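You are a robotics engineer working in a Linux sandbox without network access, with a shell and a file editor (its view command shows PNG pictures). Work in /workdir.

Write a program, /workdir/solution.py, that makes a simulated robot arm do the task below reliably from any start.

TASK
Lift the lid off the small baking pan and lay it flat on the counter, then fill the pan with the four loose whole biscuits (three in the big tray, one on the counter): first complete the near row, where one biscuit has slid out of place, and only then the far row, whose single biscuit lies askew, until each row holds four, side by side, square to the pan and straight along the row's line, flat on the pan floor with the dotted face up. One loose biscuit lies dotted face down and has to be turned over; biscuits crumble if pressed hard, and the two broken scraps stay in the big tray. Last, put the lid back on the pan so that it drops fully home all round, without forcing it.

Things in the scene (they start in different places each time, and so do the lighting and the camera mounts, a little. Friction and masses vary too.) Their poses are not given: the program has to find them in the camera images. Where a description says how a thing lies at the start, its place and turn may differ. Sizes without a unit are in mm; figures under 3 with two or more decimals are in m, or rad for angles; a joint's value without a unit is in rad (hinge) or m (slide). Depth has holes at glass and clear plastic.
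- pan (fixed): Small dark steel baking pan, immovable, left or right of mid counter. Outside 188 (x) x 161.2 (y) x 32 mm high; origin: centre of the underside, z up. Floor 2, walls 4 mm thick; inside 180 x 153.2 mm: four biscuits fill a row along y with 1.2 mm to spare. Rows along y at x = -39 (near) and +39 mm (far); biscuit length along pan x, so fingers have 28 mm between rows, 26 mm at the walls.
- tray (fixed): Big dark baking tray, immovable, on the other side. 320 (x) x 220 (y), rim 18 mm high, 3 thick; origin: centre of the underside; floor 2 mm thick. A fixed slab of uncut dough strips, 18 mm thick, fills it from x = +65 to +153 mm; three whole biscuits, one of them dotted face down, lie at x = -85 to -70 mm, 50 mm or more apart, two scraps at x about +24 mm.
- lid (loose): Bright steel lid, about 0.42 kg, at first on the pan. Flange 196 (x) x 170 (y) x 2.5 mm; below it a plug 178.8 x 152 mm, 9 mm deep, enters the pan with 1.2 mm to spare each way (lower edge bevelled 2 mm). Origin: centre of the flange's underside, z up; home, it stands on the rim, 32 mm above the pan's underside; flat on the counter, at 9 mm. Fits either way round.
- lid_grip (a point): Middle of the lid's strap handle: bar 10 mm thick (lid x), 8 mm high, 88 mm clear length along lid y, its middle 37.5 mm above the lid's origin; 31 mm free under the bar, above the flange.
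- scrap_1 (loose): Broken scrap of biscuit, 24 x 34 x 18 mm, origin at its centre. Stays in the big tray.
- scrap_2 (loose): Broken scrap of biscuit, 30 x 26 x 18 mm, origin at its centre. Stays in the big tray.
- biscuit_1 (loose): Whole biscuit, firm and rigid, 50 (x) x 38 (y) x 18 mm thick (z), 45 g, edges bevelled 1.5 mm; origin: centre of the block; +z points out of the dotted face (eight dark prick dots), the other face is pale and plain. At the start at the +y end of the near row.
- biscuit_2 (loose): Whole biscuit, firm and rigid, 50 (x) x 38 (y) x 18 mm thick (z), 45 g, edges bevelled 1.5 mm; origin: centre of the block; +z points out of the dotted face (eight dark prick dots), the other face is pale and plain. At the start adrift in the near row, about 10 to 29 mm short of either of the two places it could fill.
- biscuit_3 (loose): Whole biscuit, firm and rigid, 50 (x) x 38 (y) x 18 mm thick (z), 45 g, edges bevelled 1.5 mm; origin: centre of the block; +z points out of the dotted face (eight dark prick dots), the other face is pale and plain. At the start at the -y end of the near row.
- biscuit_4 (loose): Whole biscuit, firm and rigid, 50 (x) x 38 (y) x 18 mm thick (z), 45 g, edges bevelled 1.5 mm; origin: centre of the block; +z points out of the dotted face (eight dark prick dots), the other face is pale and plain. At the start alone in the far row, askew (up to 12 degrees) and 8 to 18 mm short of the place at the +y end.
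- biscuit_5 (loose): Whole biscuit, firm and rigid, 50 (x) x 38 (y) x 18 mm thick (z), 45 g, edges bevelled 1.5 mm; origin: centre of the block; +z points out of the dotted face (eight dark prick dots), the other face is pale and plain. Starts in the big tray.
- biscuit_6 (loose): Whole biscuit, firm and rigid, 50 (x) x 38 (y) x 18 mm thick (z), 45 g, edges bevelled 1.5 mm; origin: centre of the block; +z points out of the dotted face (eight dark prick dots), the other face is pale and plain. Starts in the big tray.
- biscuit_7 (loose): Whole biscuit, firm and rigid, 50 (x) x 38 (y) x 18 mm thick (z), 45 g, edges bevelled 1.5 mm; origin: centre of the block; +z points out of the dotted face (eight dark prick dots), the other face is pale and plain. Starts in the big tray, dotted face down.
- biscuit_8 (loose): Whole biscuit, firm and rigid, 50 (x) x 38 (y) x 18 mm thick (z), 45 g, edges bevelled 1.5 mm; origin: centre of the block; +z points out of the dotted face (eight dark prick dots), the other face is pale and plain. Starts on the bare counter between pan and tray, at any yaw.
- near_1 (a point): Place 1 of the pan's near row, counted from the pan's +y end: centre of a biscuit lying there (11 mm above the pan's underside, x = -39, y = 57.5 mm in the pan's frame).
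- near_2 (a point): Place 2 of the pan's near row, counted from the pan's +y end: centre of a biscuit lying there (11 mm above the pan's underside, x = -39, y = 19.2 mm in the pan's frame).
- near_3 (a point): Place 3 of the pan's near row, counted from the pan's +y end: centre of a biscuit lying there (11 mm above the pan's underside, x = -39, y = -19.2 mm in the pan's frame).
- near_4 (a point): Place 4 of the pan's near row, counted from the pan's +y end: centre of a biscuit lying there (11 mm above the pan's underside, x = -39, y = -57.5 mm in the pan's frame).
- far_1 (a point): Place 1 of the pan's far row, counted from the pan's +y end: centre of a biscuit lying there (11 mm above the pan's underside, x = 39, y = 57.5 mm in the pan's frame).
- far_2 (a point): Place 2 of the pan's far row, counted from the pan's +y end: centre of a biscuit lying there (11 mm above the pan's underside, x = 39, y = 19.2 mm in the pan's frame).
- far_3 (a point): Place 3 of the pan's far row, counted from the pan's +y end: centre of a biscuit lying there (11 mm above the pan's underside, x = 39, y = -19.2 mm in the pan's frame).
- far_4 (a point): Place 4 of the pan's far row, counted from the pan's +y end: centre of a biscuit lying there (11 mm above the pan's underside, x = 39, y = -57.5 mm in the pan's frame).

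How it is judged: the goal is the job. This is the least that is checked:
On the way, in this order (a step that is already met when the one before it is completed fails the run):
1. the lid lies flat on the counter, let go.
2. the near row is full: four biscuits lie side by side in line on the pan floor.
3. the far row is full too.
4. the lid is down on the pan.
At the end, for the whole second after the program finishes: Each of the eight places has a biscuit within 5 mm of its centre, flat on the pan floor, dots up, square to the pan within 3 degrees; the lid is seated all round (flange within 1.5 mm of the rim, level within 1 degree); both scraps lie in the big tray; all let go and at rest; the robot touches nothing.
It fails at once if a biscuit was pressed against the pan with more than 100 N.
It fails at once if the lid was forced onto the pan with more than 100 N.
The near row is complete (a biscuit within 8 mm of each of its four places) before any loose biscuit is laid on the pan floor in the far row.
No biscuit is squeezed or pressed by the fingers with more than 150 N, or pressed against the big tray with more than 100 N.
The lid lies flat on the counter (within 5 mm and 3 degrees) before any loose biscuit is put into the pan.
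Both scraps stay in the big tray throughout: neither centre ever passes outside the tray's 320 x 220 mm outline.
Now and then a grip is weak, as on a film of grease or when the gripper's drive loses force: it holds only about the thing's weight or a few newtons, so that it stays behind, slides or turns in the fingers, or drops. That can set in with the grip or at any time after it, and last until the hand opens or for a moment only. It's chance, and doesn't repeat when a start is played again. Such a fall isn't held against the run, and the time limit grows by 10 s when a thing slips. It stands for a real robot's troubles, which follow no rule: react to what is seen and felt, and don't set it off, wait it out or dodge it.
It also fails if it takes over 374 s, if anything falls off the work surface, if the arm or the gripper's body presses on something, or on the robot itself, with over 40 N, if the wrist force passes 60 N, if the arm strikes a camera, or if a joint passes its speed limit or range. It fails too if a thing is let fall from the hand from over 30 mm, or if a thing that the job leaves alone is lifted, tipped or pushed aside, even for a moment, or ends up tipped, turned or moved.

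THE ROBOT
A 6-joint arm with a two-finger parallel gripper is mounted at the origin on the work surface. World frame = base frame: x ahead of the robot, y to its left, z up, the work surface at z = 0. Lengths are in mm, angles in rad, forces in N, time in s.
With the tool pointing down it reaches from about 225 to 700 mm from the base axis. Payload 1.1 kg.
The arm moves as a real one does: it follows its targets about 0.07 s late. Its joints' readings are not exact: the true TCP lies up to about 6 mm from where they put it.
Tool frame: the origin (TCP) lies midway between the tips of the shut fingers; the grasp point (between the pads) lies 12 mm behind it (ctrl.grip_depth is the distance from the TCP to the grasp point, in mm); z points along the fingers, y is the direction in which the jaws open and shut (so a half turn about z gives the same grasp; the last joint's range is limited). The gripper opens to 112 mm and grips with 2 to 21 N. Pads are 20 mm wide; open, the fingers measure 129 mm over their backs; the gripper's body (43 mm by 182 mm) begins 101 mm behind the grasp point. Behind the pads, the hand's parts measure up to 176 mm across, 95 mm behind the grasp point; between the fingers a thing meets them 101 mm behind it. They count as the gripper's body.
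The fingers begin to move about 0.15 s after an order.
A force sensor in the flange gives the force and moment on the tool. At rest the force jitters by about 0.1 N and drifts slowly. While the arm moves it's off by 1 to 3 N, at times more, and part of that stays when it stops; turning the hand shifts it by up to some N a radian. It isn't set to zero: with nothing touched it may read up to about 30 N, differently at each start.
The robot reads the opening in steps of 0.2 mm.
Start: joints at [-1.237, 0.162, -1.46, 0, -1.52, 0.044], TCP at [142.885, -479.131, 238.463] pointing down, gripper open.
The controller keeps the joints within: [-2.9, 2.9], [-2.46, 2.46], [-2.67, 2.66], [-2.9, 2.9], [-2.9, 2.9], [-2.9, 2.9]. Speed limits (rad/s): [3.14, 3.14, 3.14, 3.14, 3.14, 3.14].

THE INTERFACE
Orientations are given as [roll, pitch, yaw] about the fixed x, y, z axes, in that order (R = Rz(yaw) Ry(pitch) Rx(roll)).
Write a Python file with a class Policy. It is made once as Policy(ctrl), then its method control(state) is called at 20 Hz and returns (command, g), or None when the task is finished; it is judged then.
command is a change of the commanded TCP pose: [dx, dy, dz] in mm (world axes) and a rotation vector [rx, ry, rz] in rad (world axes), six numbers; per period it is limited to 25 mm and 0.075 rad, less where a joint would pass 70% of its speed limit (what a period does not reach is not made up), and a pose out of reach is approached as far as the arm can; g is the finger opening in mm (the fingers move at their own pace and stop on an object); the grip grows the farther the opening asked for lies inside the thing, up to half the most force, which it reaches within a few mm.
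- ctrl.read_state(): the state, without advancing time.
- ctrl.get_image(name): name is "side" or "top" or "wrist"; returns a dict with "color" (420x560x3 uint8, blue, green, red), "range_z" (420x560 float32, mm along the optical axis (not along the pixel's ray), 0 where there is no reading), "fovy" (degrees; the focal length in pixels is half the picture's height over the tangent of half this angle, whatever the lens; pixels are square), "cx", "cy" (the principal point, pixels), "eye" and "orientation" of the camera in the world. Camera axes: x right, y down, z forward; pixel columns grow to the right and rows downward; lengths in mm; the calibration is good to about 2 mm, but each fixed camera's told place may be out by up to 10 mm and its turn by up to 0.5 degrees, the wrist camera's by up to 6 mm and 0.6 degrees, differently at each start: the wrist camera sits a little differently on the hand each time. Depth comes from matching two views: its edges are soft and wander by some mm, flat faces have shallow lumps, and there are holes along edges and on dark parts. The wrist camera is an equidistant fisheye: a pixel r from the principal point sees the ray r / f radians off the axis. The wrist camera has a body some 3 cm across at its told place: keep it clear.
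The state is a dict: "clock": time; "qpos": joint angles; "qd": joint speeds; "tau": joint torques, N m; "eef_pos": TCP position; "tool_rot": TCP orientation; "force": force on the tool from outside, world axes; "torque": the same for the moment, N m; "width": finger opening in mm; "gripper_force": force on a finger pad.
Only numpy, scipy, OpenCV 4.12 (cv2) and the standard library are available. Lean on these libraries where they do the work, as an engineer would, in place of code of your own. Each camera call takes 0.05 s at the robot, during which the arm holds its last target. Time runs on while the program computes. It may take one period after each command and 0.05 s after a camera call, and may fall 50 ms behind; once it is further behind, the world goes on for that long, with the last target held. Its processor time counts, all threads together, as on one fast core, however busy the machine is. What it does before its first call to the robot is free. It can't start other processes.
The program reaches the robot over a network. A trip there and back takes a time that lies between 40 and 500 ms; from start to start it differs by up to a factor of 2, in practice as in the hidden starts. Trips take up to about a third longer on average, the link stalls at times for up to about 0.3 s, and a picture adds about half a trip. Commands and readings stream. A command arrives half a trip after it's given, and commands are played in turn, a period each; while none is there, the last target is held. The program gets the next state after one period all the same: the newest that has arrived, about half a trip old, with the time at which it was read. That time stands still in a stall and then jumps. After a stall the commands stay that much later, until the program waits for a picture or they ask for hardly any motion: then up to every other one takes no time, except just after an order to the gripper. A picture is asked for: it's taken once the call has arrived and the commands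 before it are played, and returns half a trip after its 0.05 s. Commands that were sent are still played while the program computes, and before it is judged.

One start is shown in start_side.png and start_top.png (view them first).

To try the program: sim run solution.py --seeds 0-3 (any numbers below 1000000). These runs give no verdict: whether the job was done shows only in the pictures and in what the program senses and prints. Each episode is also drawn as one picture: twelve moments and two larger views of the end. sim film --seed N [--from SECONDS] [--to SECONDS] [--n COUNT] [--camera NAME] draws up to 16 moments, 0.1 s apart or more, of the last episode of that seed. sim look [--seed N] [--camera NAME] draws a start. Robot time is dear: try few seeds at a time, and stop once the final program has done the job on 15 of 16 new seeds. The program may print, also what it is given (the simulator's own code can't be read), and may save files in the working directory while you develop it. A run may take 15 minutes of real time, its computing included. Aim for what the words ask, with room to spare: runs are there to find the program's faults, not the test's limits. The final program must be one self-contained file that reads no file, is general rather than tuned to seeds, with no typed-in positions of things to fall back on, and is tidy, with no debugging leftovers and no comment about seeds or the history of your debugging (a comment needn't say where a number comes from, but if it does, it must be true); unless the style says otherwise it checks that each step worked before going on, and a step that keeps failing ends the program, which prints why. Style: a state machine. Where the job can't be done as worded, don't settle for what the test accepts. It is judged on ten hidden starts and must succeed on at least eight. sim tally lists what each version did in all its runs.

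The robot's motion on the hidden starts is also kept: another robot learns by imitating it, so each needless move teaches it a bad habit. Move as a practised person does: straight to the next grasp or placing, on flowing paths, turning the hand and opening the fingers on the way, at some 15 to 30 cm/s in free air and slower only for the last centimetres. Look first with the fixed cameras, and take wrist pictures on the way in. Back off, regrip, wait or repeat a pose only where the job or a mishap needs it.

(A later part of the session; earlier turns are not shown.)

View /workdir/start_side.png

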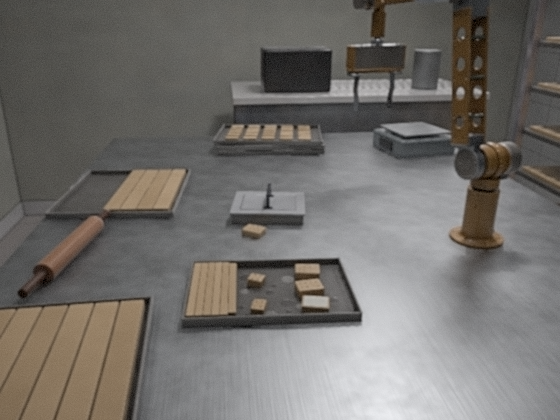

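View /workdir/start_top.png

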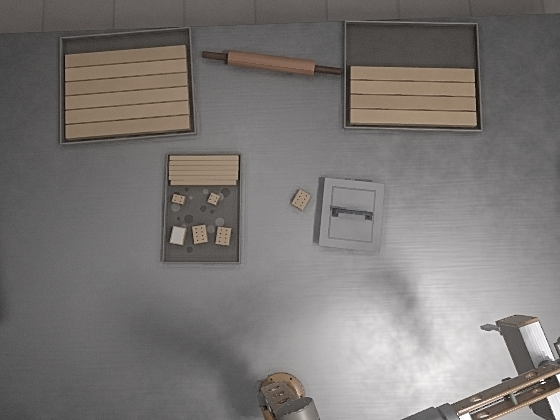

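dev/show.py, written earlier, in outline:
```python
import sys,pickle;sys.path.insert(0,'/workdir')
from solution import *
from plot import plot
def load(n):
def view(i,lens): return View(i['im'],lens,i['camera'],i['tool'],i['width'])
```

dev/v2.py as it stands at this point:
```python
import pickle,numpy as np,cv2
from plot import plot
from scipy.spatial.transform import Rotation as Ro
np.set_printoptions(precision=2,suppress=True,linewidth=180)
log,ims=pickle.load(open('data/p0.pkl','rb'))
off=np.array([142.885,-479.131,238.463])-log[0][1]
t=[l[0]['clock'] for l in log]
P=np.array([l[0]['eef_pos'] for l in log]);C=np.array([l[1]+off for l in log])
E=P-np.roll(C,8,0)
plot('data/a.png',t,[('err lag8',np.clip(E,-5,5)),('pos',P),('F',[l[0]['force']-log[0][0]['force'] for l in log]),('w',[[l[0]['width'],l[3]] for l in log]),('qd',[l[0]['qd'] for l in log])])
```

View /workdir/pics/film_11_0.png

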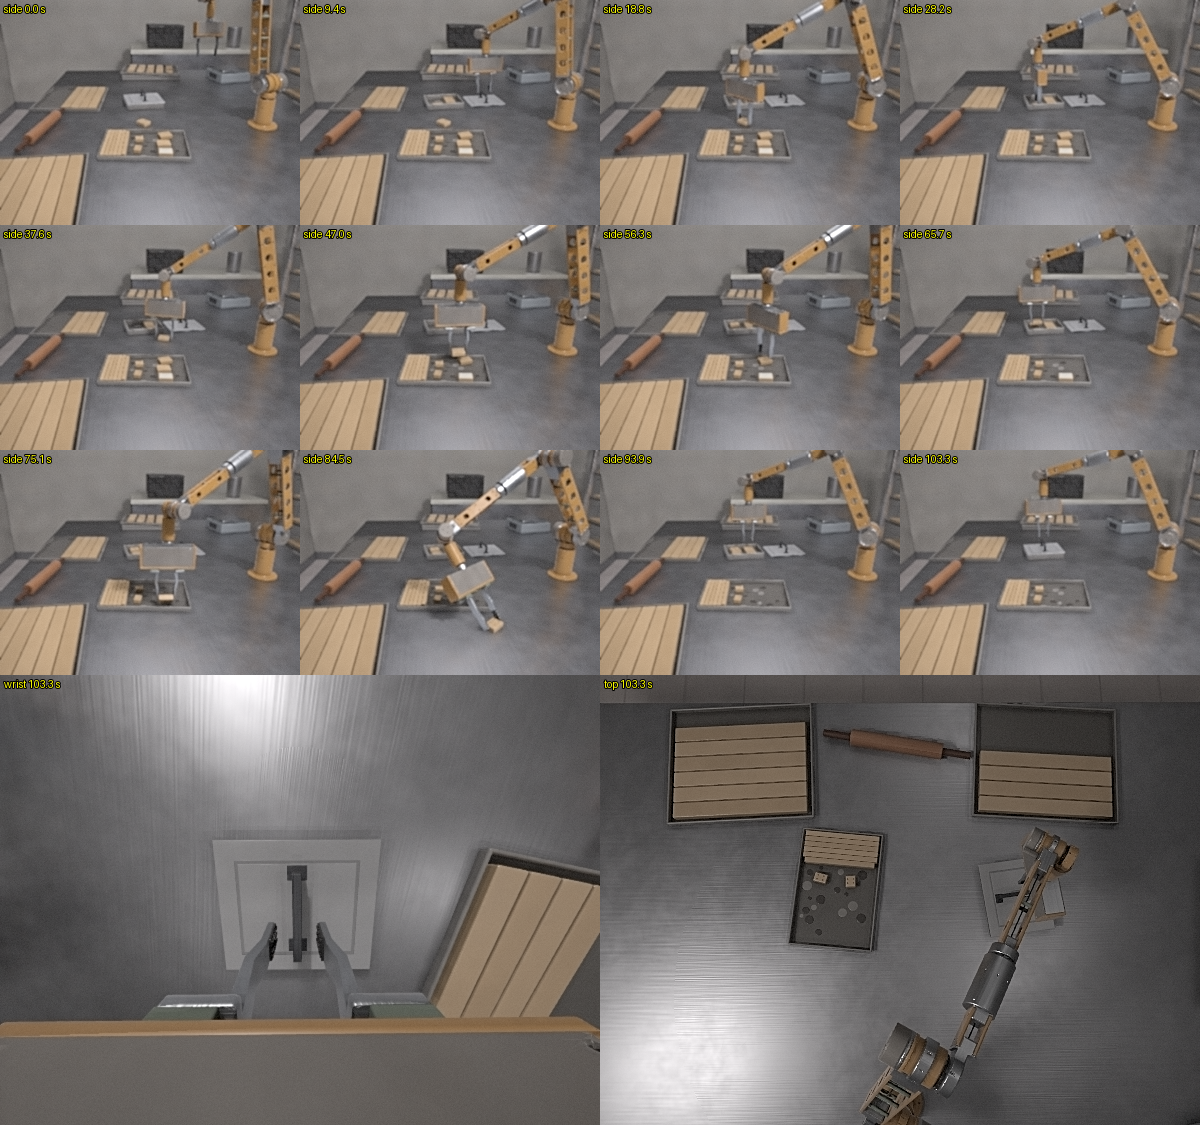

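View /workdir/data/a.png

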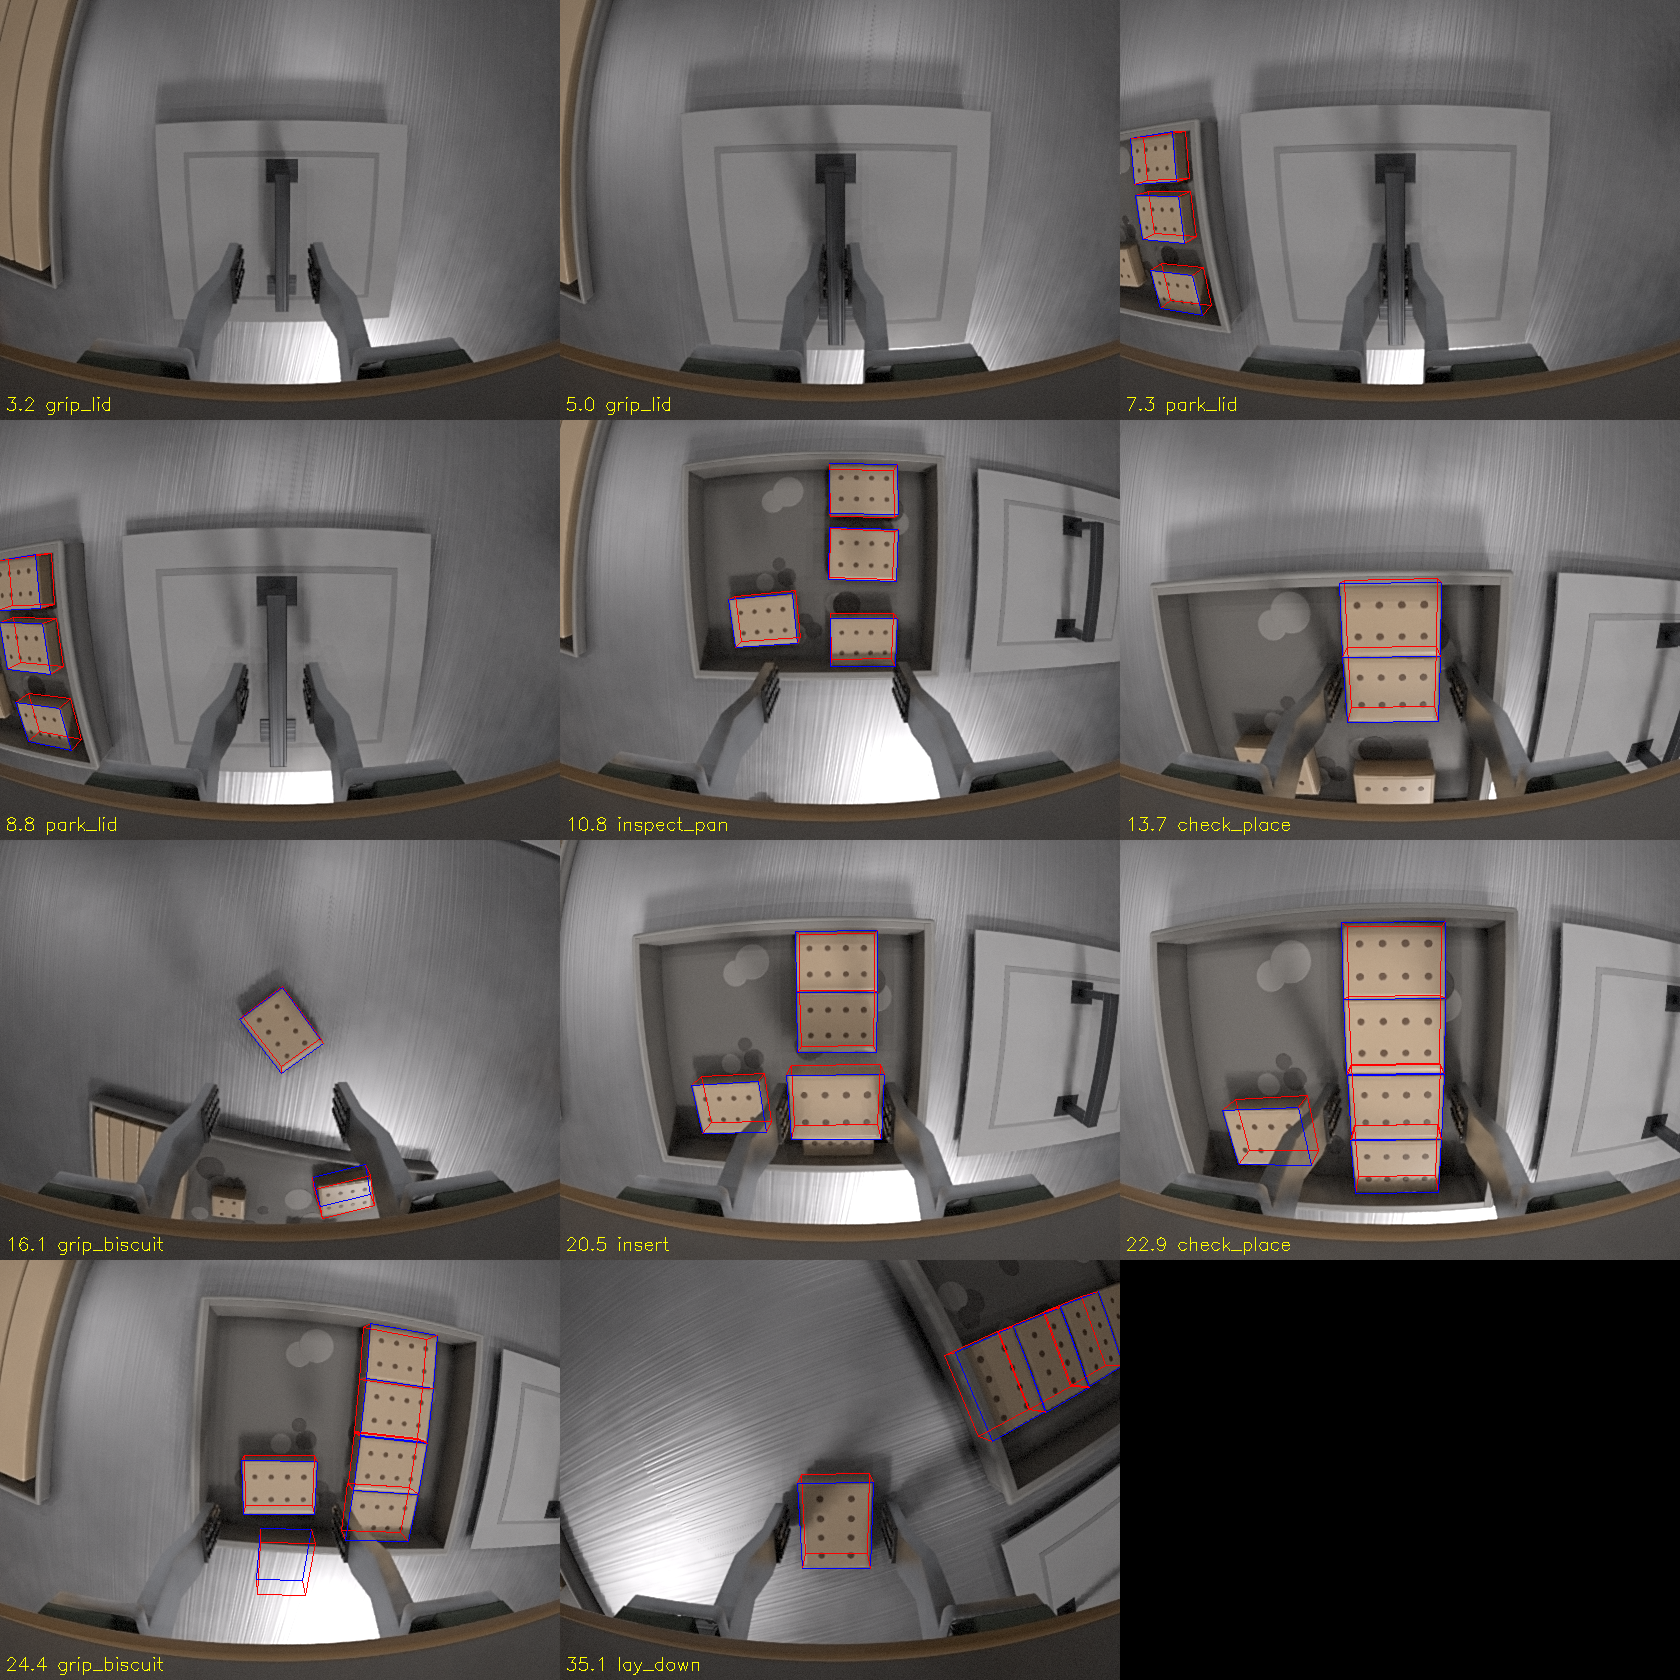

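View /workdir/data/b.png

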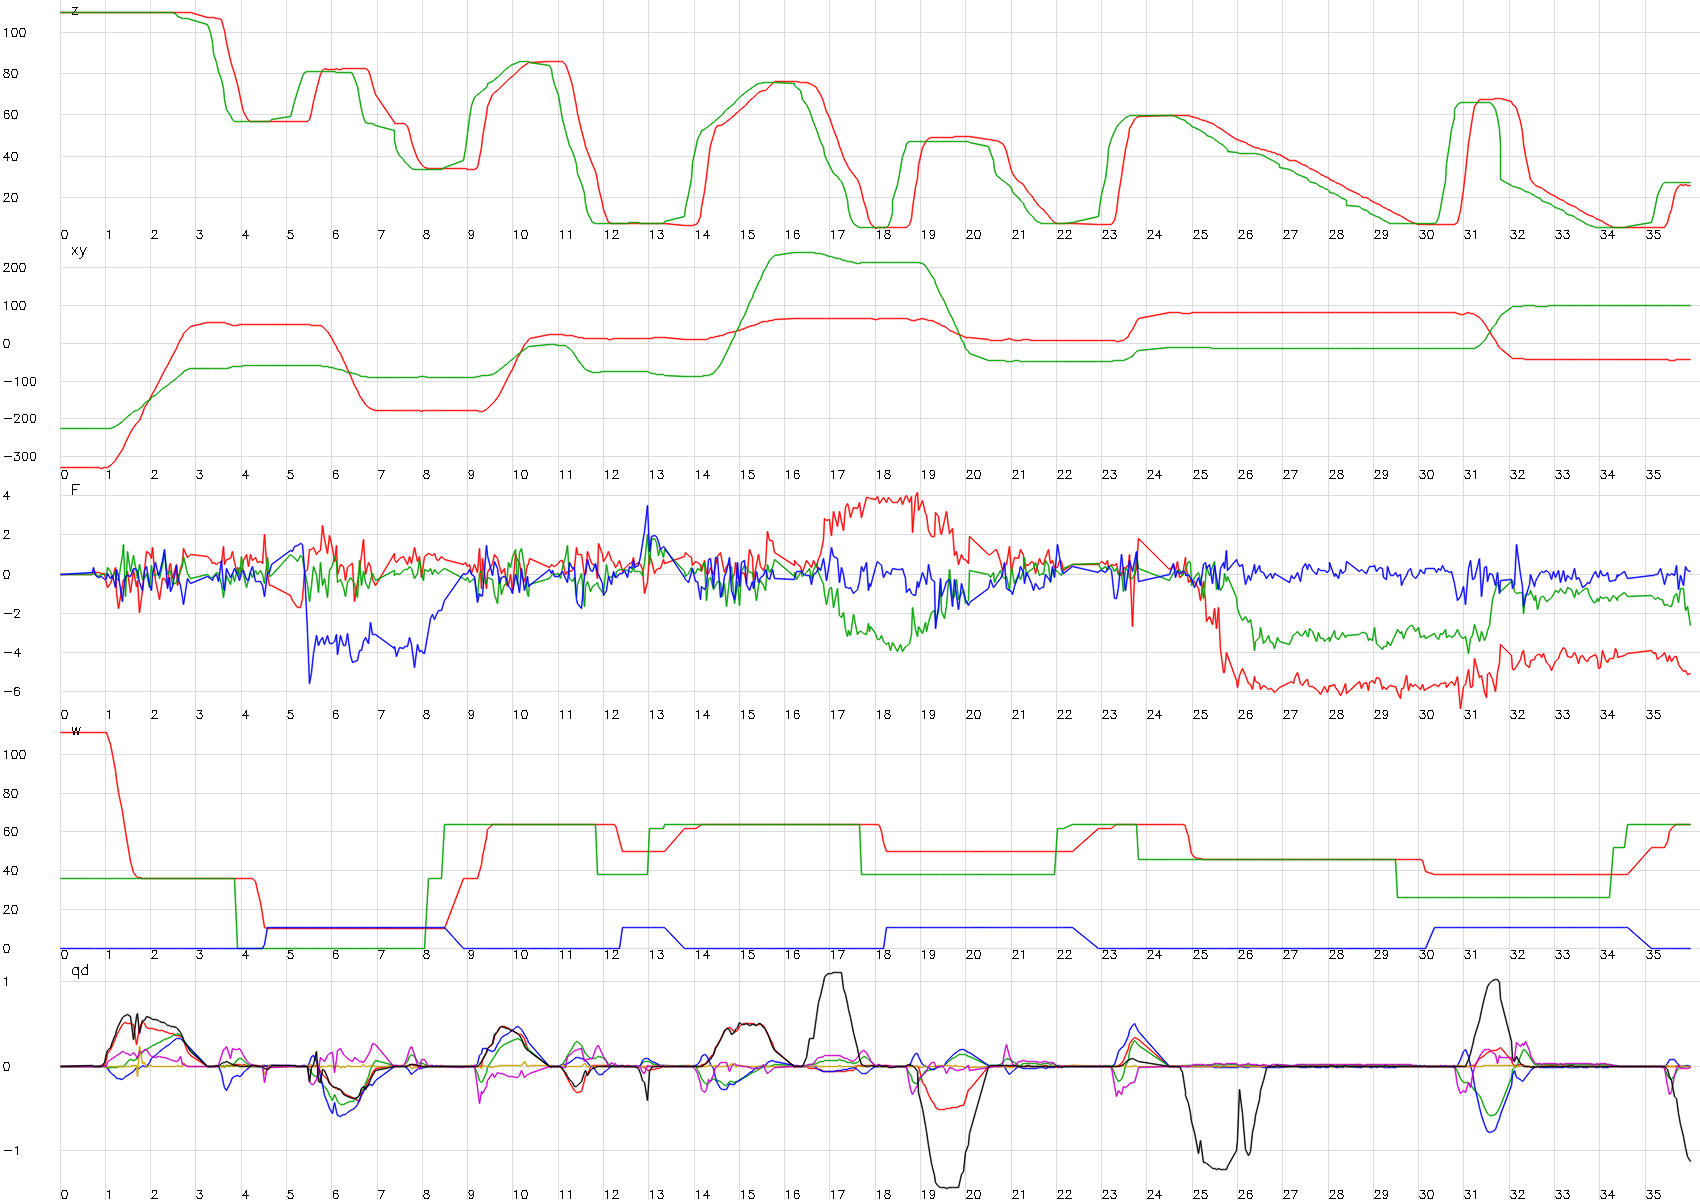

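```bash
cd /workdir; cat > dev/t3.py <<'E'
from show import *
log,W,lens=load(65);O=[]
for i in W:
    if any(abs(i['t']-t)<1.3 for t in(24.4,53.5,70.3,77.1,84,88.3)):
        v=view(i,lens);I=i['im']['color'].copy();ob=v.obstacles()
        H=cv2.applyColorMap(np.clip(v.points[...,2]*5,0,255).astype('u1'),cv2.COLORMAP_TURBO)
        for p in v.pixels(ob).astype(int):cv2.circle(I,tuple(p),0,(0,255,0));cv2.circle(H,tuple(p),0,(255,255,255))
        for T in find_biscuits(v):box(I,v,T,BISCUIT,(0,0,255))
        cv2.putText(I,'%.1f %s'%(i['t'],i['step']),(5,410),0,.6,(0,255,255));O.append(np.hstack([I[60:,60:500],H[60:,60:500]]))
O+=[O[0]*0]*(len(O)%2)
cv2.imwrite('data/a.png',np.vstack([np.hstack(O[i:i+2]) for i in range(0,len(O),2)]))
E
python3 dev/t3.py
```

View /workdir/data/a.png

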